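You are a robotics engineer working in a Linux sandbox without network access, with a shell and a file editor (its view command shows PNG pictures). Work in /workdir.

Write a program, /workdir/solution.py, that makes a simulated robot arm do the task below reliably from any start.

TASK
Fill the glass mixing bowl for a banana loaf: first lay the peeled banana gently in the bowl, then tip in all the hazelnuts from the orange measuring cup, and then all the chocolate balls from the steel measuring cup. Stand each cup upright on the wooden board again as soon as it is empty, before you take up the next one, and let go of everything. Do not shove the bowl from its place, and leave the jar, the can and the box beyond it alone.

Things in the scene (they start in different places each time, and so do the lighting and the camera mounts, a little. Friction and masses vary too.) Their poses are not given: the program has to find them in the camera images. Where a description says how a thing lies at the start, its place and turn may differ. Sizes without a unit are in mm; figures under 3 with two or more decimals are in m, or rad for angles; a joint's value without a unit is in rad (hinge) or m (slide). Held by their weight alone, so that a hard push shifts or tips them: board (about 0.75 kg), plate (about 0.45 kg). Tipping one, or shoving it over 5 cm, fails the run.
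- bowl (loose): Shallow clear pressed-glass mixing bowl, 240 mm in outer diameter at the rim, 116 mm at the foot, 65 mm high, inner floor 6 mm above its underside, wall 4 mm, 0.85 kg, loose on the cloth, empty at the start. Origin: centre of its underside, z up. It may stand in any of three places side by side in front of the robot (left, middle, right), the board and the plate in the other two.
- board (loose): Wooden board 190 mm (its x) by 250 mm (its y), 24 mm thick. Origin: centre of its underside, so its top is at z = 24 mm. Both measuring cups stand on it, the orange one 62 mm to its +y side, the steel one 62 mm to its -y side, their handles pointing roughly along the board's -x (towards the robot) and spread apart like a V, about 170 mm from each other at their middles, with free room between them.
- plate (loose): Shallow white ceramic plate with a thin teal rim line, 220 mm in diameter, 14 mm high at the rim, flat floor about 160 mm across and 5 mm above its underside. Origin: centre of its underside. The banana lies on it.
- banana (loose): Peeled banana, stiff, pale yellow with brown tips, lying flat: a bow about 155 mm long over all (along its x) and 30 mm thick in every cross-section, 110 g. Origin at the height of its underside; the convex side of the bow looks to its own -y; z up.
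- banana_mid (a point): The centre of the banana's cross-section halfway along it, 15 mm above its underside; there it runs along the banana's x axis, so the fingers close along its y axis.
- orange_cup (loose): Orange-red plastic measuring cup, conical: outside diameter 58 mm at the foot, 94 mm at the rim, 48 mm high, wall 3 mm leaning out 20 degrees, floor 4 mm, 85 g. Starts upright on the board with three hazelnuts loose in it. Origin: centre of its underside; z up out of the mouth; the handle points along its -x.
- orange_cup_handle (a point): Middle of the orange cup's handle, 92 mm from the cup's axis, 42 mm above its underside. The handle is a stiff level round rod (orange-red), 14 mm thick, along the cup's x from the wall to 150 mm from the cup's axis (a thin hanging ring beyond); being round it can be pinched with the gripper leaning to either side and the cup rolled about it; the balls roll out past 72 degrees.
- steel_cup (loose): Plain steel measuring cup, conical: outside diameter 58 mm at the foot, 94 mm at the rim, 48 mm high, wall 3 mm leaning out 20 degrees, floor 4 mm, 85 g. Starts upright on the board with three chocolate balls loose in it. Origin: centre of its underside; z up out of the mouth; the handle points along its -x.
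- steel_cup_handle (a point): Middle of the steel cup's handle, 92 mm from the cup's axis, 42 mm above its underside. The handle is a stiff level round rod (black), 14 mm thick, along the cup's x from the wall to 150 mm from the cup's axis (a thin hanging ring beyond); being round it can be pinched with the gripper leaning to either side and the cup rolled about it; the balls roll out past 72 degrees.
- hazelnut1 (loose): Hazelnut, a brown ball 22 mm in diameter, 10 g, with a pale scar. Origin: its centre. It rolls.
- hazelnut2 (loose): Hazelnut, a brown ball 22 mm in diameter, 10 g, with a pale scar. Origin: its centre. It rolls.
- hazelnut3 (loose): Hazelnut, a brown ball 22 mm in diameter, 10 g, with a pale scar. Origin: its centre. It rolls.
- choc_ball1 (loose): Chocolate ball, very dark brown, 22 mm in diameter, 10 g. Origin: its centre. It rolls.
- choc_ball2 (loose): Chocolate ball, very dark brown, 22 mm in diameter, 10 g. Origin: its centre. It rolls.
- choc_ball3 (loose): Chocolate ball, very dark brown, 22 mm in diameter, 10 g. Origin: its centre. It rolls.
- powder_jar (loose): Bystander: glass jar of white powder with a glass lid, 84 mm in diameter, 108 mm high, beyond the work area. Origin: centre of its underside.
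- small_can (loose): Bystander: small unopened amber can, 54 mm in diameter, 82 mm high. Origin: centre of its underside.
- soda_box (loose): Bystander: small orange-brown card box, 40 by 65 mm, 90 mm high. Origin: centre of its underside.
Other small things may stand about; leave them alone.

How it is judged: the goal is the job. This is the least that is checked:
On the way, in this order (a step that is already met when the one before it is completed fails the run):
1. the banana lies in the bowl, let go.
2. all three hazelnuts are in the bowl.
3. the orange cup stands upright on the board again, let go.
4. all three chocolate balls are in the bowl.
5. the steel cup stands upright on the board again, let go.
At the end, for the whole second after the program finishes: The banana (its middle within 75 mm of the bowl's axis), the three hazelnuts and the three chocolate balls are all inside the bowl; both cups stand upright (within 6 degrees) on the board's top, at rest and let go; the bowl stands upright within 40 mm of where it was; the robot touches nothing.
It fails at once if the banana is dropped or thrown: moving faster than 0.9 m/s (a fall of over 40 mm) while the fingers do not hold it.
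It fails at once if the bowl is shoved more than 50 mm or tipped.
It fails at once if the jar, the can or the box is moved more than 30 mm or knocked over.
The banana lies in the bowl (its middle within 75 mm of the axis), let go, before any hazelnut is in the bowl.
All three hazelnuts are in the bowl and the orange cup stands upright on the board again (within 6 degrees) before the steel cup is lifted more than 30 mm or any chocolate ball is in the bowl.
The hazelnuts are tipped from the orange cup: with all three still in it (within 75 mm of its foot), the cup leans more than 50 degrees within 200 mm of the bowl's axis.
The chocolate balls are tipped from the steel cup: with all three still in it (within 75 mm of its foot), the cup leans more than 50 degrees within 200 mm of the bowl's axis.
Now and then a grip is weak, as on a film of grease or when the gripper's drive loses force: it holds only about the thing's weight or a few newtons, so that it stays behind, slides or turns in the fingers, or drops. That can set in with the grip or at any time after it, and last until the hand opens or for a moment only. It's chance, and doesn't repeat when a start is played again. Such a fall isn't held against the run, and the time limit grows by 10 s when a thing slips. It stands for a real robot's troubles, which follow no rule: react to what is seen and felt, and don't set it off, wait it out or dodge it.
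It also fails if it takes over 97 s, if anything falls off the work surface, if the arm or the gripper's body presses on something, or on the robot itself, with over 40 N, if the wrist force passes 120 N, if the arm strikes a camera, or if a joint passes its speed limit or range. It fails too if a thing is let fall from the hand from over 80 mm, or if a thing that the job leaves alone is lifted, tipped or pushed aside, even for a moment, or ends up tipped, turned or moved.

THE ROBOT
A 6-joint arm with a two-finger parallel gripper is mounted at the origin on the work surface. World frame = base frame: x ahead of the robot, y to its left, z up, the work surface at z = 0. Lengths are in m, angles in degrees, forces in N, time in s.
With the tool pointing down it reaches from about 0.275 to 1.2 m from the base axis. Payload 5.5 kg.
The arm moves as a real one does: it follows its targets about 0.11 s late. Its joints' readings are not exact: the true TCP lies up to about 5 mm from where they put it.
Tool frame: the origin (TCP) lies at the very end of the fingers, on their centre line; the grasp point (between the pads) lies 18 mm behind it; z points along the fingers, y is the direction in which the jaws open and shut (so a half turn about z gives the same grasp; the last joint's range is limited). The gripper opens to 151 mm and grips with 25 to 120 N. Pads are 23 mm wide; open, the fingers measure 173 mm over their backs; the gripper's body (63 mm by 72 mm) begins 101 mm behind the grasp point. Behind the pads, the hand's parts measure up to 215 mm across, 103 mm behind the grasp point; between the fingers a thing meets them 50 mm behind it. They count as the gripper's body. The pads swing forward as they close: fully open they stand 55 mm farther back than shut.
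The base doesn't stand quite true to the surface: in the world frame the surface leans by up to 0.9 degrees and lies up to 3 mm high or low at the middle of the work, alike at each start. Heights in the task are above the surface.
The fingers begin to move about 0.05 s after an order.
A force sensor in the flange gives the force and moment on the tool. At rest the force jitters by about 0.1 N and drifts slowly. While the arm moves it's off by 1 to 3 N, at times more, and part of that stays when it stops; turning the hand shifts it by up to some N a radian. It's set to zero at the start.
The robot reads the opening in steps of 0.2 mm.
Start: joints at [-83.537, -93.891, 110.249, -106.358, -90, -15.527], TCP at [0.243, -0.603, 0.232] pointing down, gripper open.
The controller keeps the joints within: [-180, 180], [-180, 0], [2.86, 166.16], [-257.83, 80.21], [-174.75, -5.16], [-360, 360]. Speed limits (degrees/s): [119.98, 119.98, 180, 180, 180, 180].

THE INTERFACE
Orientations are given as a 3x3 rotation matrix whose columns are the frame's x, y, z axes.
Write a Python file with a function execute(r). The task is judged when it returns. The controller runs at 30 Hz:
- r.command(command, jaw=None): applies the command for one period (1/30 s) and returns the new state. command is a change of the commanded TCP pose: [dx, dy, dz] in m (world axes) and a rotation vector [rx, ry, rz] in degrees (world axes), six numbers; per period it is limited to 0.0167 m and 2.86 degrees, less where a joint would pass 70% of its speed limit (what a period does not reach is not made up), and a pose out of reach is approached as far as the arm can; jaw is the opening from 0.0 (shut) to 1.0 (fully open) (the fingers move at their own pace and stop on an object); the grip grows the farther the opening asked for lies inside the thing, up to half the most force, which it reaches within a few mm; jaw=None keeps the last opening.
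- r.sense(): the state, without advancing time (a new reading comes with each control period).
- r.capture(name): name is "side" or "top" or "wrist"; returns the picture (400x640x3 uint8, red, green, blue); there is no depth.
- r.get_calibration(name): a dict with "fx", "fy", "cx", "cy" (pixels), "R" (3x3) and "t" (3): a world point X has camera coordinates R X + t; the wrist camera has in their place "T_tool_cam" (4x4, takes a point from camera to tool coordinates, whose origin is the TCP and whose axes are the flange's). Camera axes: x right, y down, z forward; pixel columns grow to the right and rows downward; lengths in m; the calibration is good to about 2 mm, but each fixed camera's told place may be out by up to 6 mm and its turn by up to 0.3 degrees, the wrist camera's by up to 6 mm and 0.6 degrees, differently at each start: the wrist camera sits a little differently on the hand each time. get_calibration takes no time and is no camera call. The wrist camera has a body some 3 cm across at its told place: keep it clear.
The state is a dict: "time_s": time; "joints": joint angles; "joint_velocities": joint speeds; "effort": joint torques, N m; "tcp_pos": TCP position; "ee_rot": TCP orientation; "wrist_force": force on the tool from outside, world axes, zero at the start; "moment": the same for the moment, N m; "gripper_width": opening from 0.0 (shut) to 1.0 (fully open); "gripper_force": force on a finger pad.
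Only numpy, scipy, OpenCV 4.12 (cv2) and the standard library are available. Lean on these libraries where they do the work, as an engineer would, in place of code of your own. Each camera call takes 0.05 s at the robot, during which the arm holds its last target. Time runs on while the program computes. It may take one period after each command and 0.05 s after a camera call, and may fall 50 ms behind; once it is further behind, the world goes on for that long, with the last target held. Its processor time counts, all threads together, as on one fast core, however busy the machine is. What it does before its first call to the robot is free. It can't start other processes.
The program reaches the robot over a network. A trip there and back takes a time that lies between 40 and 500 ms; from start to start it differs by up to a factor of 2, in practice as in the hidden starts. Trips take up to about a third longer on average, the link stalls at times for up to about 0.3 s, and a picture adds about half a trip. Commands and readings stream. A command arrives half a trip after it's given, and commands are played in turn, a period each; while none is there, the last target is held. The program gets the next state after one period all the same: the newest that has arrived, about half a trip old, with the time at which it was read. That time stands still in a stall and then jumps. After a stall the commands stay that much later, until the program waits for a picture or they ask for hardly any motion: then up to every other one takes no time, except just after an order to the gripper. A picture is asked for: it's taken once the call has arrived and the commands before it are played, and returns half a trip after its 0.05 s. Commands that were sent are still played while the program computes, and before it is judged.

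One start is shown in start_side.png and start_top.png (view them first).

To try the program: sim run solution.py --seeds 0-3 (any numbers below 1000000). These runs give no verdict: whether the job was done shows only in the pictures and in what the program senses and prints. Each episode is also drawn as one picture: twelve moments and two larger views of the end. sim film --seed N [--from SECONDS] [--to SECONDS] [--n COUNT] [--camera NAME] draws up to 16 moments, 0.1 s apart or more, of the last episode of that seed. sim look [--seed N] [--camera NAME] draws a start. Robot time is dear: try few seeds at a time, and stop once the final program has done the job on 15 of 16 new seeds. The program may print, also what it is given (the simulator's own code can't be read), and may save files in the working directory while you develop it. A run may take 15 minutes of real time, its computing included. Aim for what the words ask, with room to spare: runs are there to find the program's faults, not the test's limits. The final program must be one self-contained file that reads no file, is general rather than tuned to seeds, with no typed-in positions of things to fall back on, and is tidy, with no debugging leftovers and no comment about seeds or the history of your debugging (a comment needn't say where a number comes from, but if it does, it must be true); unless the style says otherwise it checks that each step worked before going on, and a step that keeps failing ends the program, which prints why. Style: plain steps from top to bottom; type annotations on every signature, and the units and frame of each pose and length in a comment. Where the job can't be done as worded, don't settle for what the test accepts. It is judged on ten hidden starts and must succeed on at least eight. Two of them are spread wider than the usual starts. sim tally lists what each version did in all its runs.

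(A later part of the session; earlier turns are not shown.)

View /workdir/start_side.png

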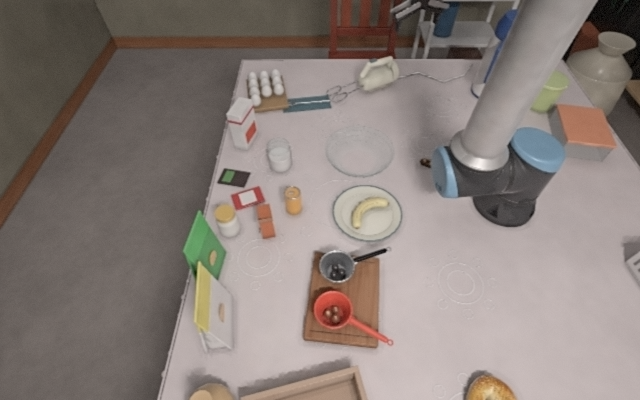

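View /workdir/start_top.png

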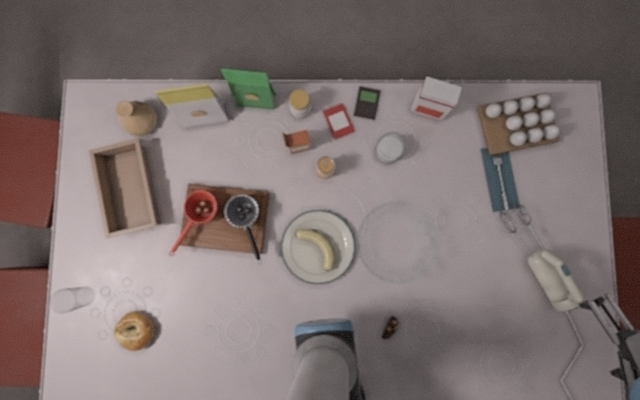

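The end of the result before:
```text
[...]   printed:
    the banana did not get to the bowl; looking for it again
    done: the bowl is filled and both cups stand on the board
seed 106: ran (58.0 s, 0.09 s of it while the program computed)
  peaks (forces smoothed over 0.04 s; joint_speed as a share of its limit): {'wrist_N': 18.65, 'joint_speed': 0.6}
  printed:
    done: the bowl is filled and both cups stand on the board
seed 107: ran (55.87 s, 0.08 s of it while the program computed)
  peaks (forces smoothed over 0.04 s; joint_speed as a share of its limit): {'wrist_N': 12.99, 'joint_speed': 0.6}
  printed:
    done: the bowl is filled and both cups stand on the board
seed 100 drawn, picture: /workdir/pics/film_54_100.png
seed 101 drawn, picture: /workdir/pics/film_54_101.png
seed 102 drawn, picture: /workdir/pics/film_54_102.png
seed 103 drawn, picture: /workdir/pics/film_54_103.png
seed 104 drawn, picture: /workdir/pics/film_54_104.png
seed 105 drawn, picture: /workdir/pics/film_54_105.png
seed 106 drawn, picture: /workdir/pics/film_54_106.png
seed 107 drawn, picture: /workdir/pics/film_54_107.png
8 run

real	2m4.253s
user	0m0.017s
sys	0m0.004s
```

```bash
cd /workdir; sim run solution.py --seeds 108-115 | grep -v drawn; cat > ends.py <<'E'
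import cv2,glob,sys,numpy as np
a=int(sys.argv[1]); ims=[]
for s in range(a,a+8):
    f=sorted(glob.glob(f'pics/film_*_{s}.png'))[-1]; im=cv2.imread(f)[675:]
    im=np.hstack([im[0:300,170:490],im[100:400,680:1180]]); cv2.putText(im,str(s),(5,25),0,.8,(0,255,255),2); ims.append(cv2.resize(im,None,fx=1.17,fy=1.17))
cv2.imwrite(f'e{a}.png',np.vstack([np.hstack(ims[i:i+2]) for i in (0,2,4,6)]))
E
python3 ends.py 100; python3 ends.py 108; sim tally | tail -4
```

View /workdir/e100.png

View /workdir/e108.png

```text
seed 108: ran (56.73 s, 0.08 s of it while the program computed)
  peaks (forces smoothed over 0.04 s; joint_speed as a share of its limit): {'wrist_N': 13.79, 'joint_speed': 0.6}
  printed:
    done: the bowl is filled and both cups stand on the board
seed 109: ran (59.82 s, 0.08 s of it while the program computed)
  peaks (forces smoothed over 0.04 s; joint_speed as a share of its limit): {'wrist_N': 15.85, 'joint_speed': 0.6}
  printed:
    done: the bowl is filled and both cups stand on the board
seed 110: ran (61.28 s, 0.08 s of it while the program computed)
  peaks (forces smoothed over 0.04 s; joint_speed as a share of its limit): {'wrist_N': 17.86, 'joint_speed': 0.57}
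  printed:
    done: the bowl is filled and both cups stand on the board
seed 111: ran (74.22 s, 0.08 s of it while the program computed)
  peaks (forces smoothed over 0.04 s; joint_speed as a share of its limit): {'wrist_N': 14.82, 'joint_speed': 0.6}
  printed:
    the banana did not get to the bowl; looking for it again
    done: the bowl is filled and both cups stand on the board
seed 112: ran (59.48 s, 0.11 s of it while the program computed)
  peaks (forces smoothed over 0.04 s; joint_speed as a share of its limit): {'wrist_N': 12.46, 'joint_speed': 0.56}
  printed:
    the banana did not get to the bowl; looking for it again
    done: the bowl is filled and both cups stand on the board
seed 113: ran (56.43 s, 0.09 s of it while the program computed)
  peaks (forces smoothed over 0.04 s; joint_speed as a share of its limit): {'wrist_N': 14.2, 'joint_speed': 0.53}
  printed:
    done: the bowl is filled and both cups stand on the board
seed 114: ran (61.96 s, 0.09 s of it while the program computed)
  peaks (forces smoothed over 0.04 s; joint_speed as a share of its limit): {'wrist_N': 14.92, 'joint_speed': 0.59}
  printed:
    done: the bowl is filled and both cups stand on the board
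seed 115: ran (56.43 s, 0.09 s of it while the program computed)
  peaks (forces smoothed over 0.04 s; joint_speed as a share of its limit): {'wrist_N': 15.63, 'joint_speed': 0.56}
  printed:
    done: the bowl is filled and both cups stand on the board
8 run
version 24, dev_7527.py: 1 runs, on seeds 20; peak wrist force 15 N, highest fall 24 mm, largest shift of a thing to be left alone 1 mm
version 25, dev_359.py: 1 runs, on seeds 22; peak wrist force 14 N, highest fall 50 mm, largest shift of a thing to be left alone 1 mm
version 26, dev_11357.py: 1 runs, on seeds 5; peak wrist force 17 N, highest fall 27 mm, largest shift of a thing to be left alone 1 mm
version 27, solution.py as it stands: 16 runs, on seeds 100-115; peak wrist force 19 N, highest fall 49 mm, largest shift of a thing to be left alone 1 mm
```

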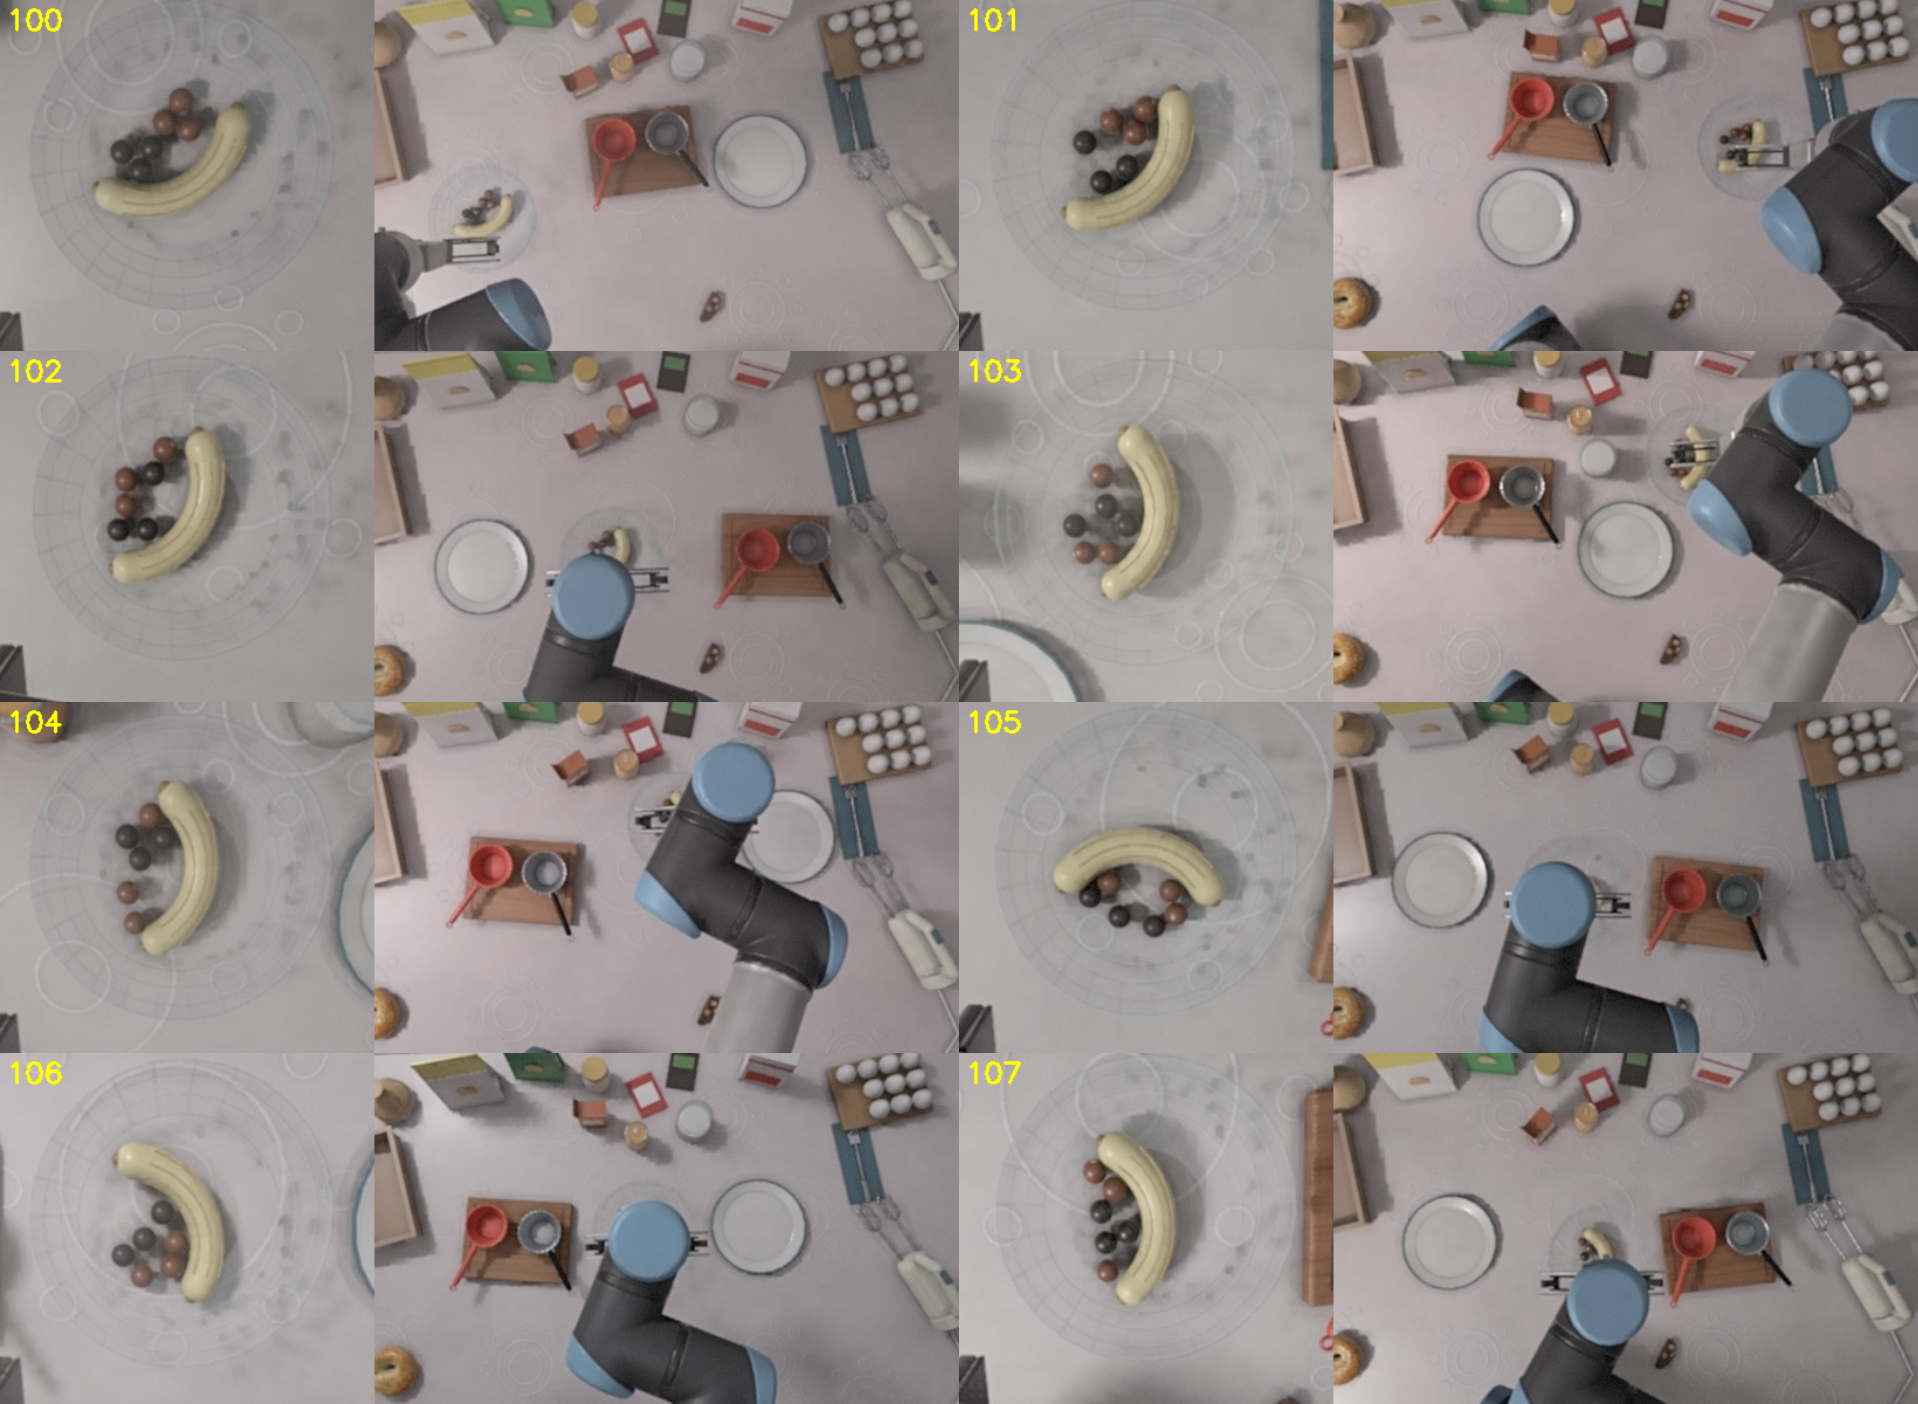

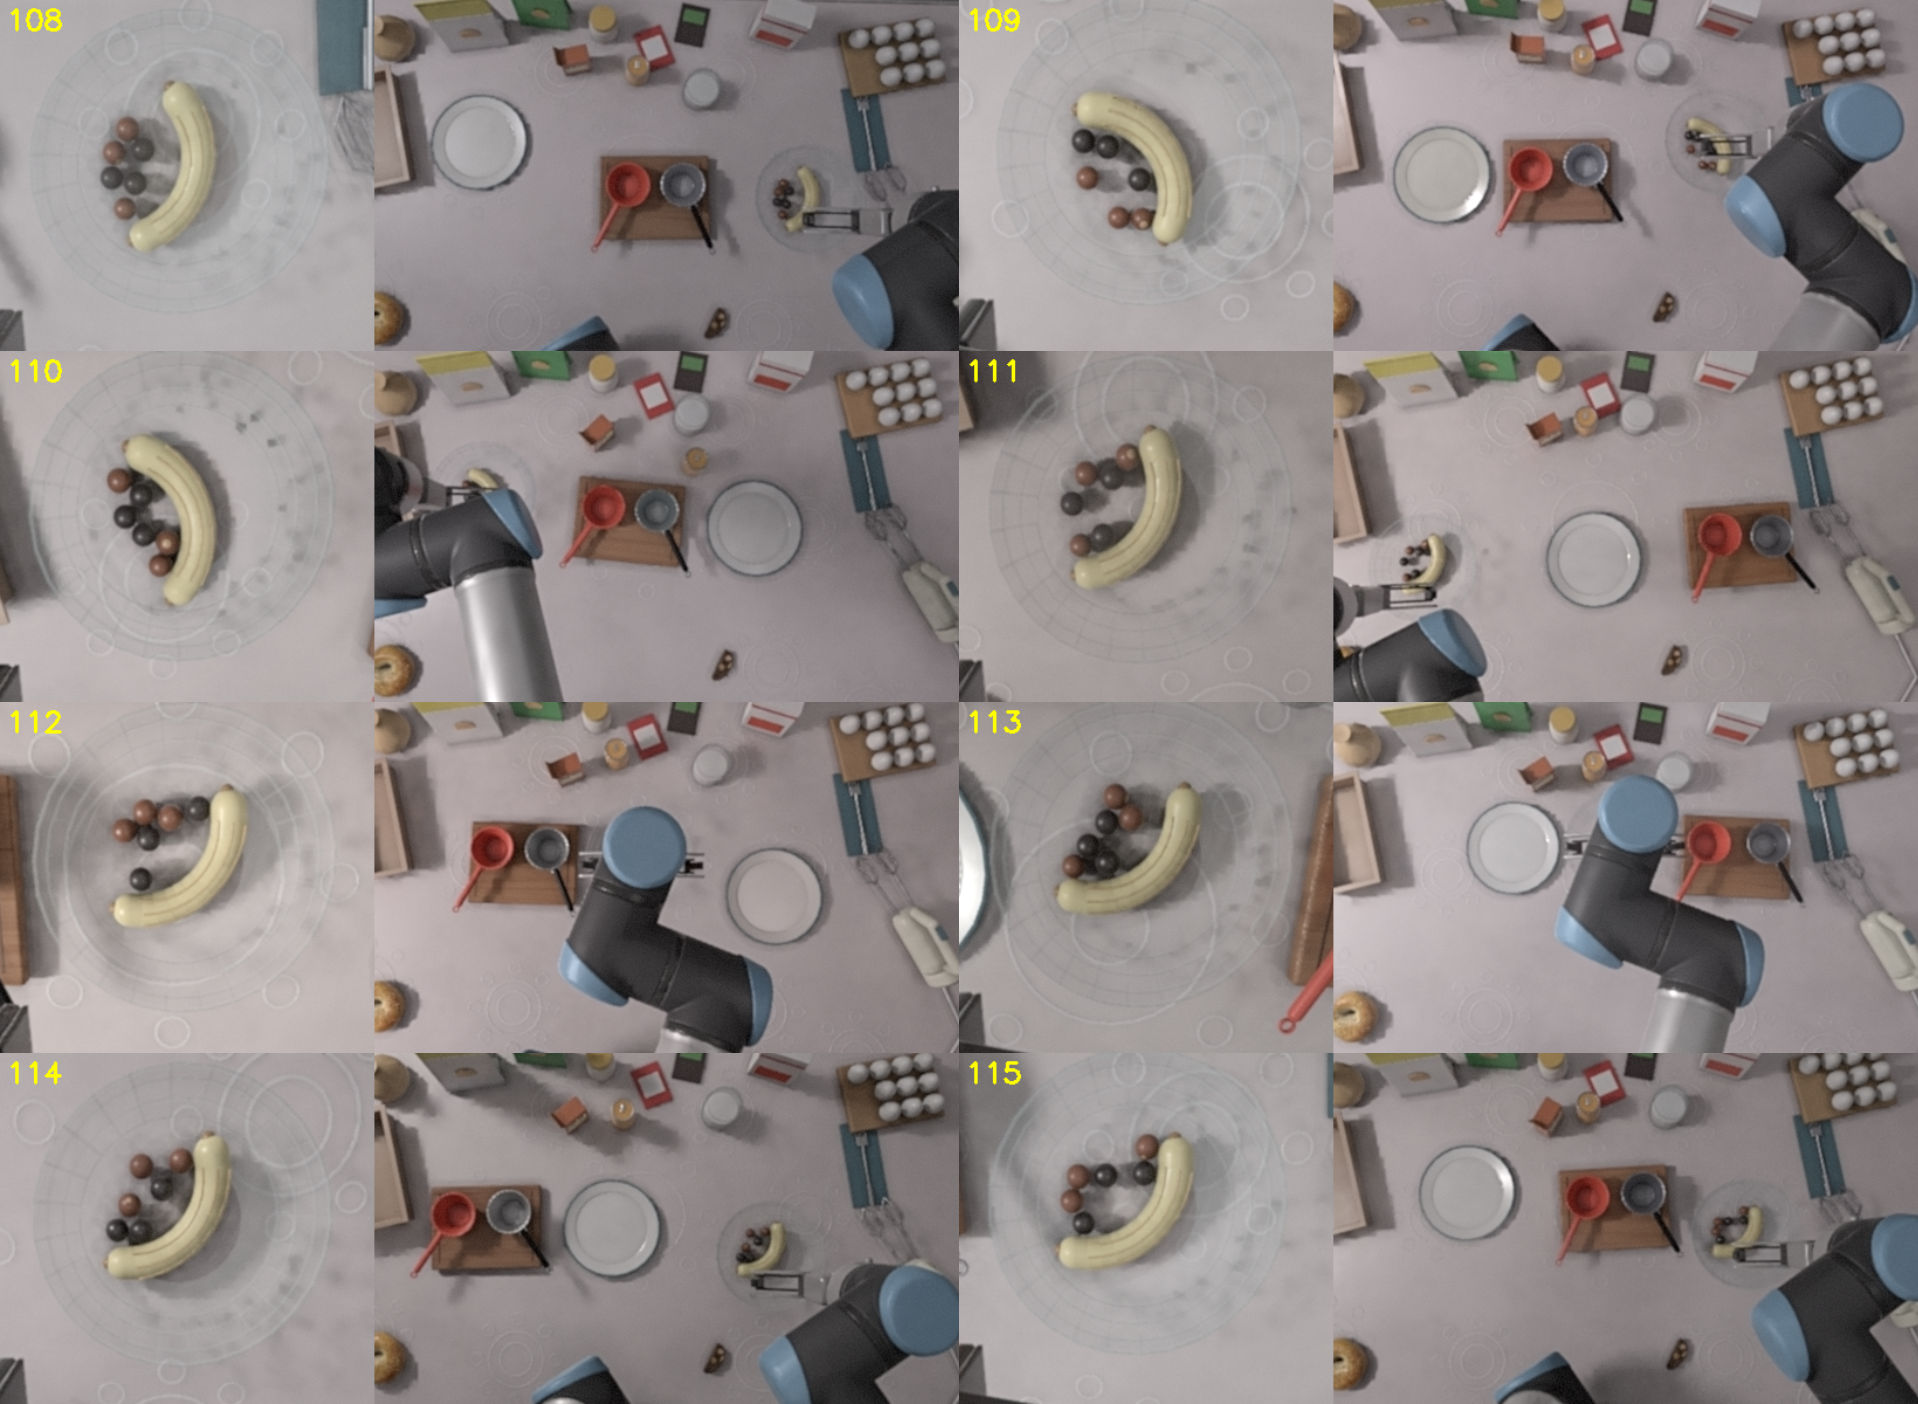

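```bash
cd /workdir; sim tally | cut -c1-150; for s in 105 111 112; do sim film --seed $s --from 6.5 --to 14 --n 16 --camera wrist; done; python3 - <<'E'
import cv2,glob,numpy as np
ims=[cv2.imread(sorted(glob.glob(f'pics/part_*_{s}.png'))[-1]) for s in (105,111,112)]
cv2.imwrite('w.png',np.vstack([cv2.resize(i,(1200,int(i.shape[0]*1200/i.shape[1]*.75))) for i in ims]))
E
grep -nE "DBG|seed|open\(" solution.py
```

View /workdir/w.png

```text
versions 1-15: 35 runs
version 16, dev_2538.py: 1 runs, on seeds 5; peak wrist force 14 N, highest fall 25 mm, largest shift of a thing to be left alone 1 mm
version 17, dev_25746.py: 1 runs, on seeds 20; peak wrist force 15 N, highest fall 28 mm, largest shift of a thing to be left alone 1 mm
version 18, dev_14748.py: 1 runs, on seeds 21; peak wrist force 13 N, highest fall 33 mm, largest shift of a thing to be left alone 0 mm
version 19, dev_29190.py: 1 runs, on seeds 22; peak wrist force 12 N, highest fall 50 mm, largest shift of a thing to be left alone 1 mm
version 20, dev_3652.py: 1 runs, on seeds 20; peak wrist force 15 N, highest fall 28 mm, largest shift of a thing to be left alone 1 mm
version 21, dev_21670.py: 1 runs, on seeds 5; peak wrist force 14 N, highest fall 25 mm, largest shift of a thing to be left alone 1 mm
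version 22, dev_30481.py: 1 runs, on seeds 21; peak wrist force 13 N, highest fall 31 mm, largest shift of a thing to be left alone 0 mm
version 23, dev_31850.py: 1 runs, on seeds 23; peak wrist force 18 N, highest fall 52 mm, largest shift of a thing to be left alone 3 mm
version 24, dev_7527.py: 1 runs, on seeds 20; peak wrist force 15 N, highest fall 24 mm, largest shift of a thing to be left alone 1 mm
version 25, dev_359.py: 1 runs, on seeds 22; peak wrist force 14 N, highest fall 50 mm, largest shift of a thing to be left alone 1 mm
version 26, dev_11357.py: 1 runs, on seeds 5; peak wrist force 17 N, highest fall 27 mm, largest shift of a thing to be left alone 1 mm
version 27, solution.py as it stands: 16 runs, on seeds 100-115; peak wrist force 19 N, highest fall 49 mm, largest shift of a thing to be left alone 
picture: /workdir/pics/part_2_105.png
picture: /workdir/pics/part_3_111.png
picture: /workdir/pics/part_4_112.png
```

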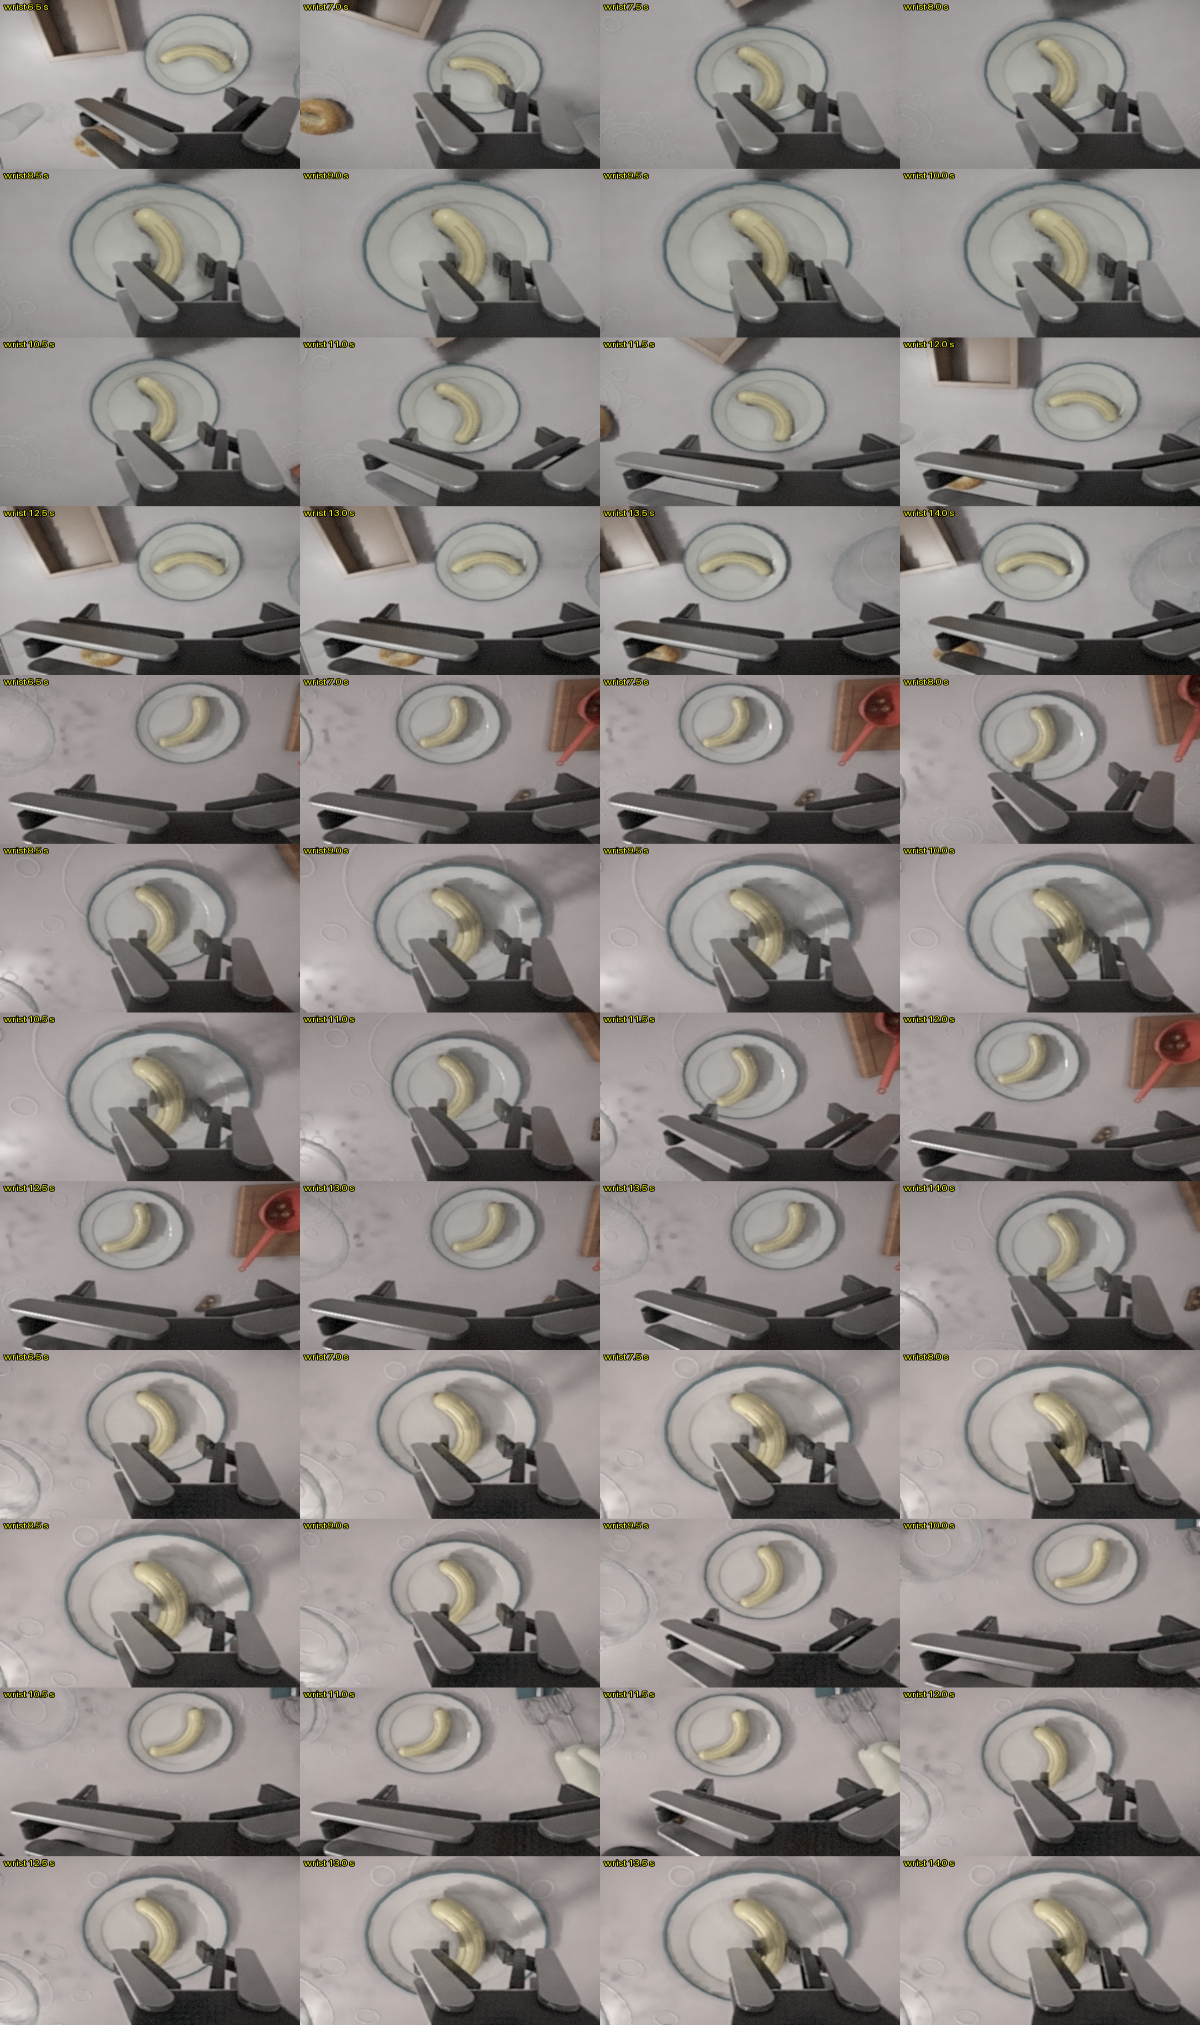

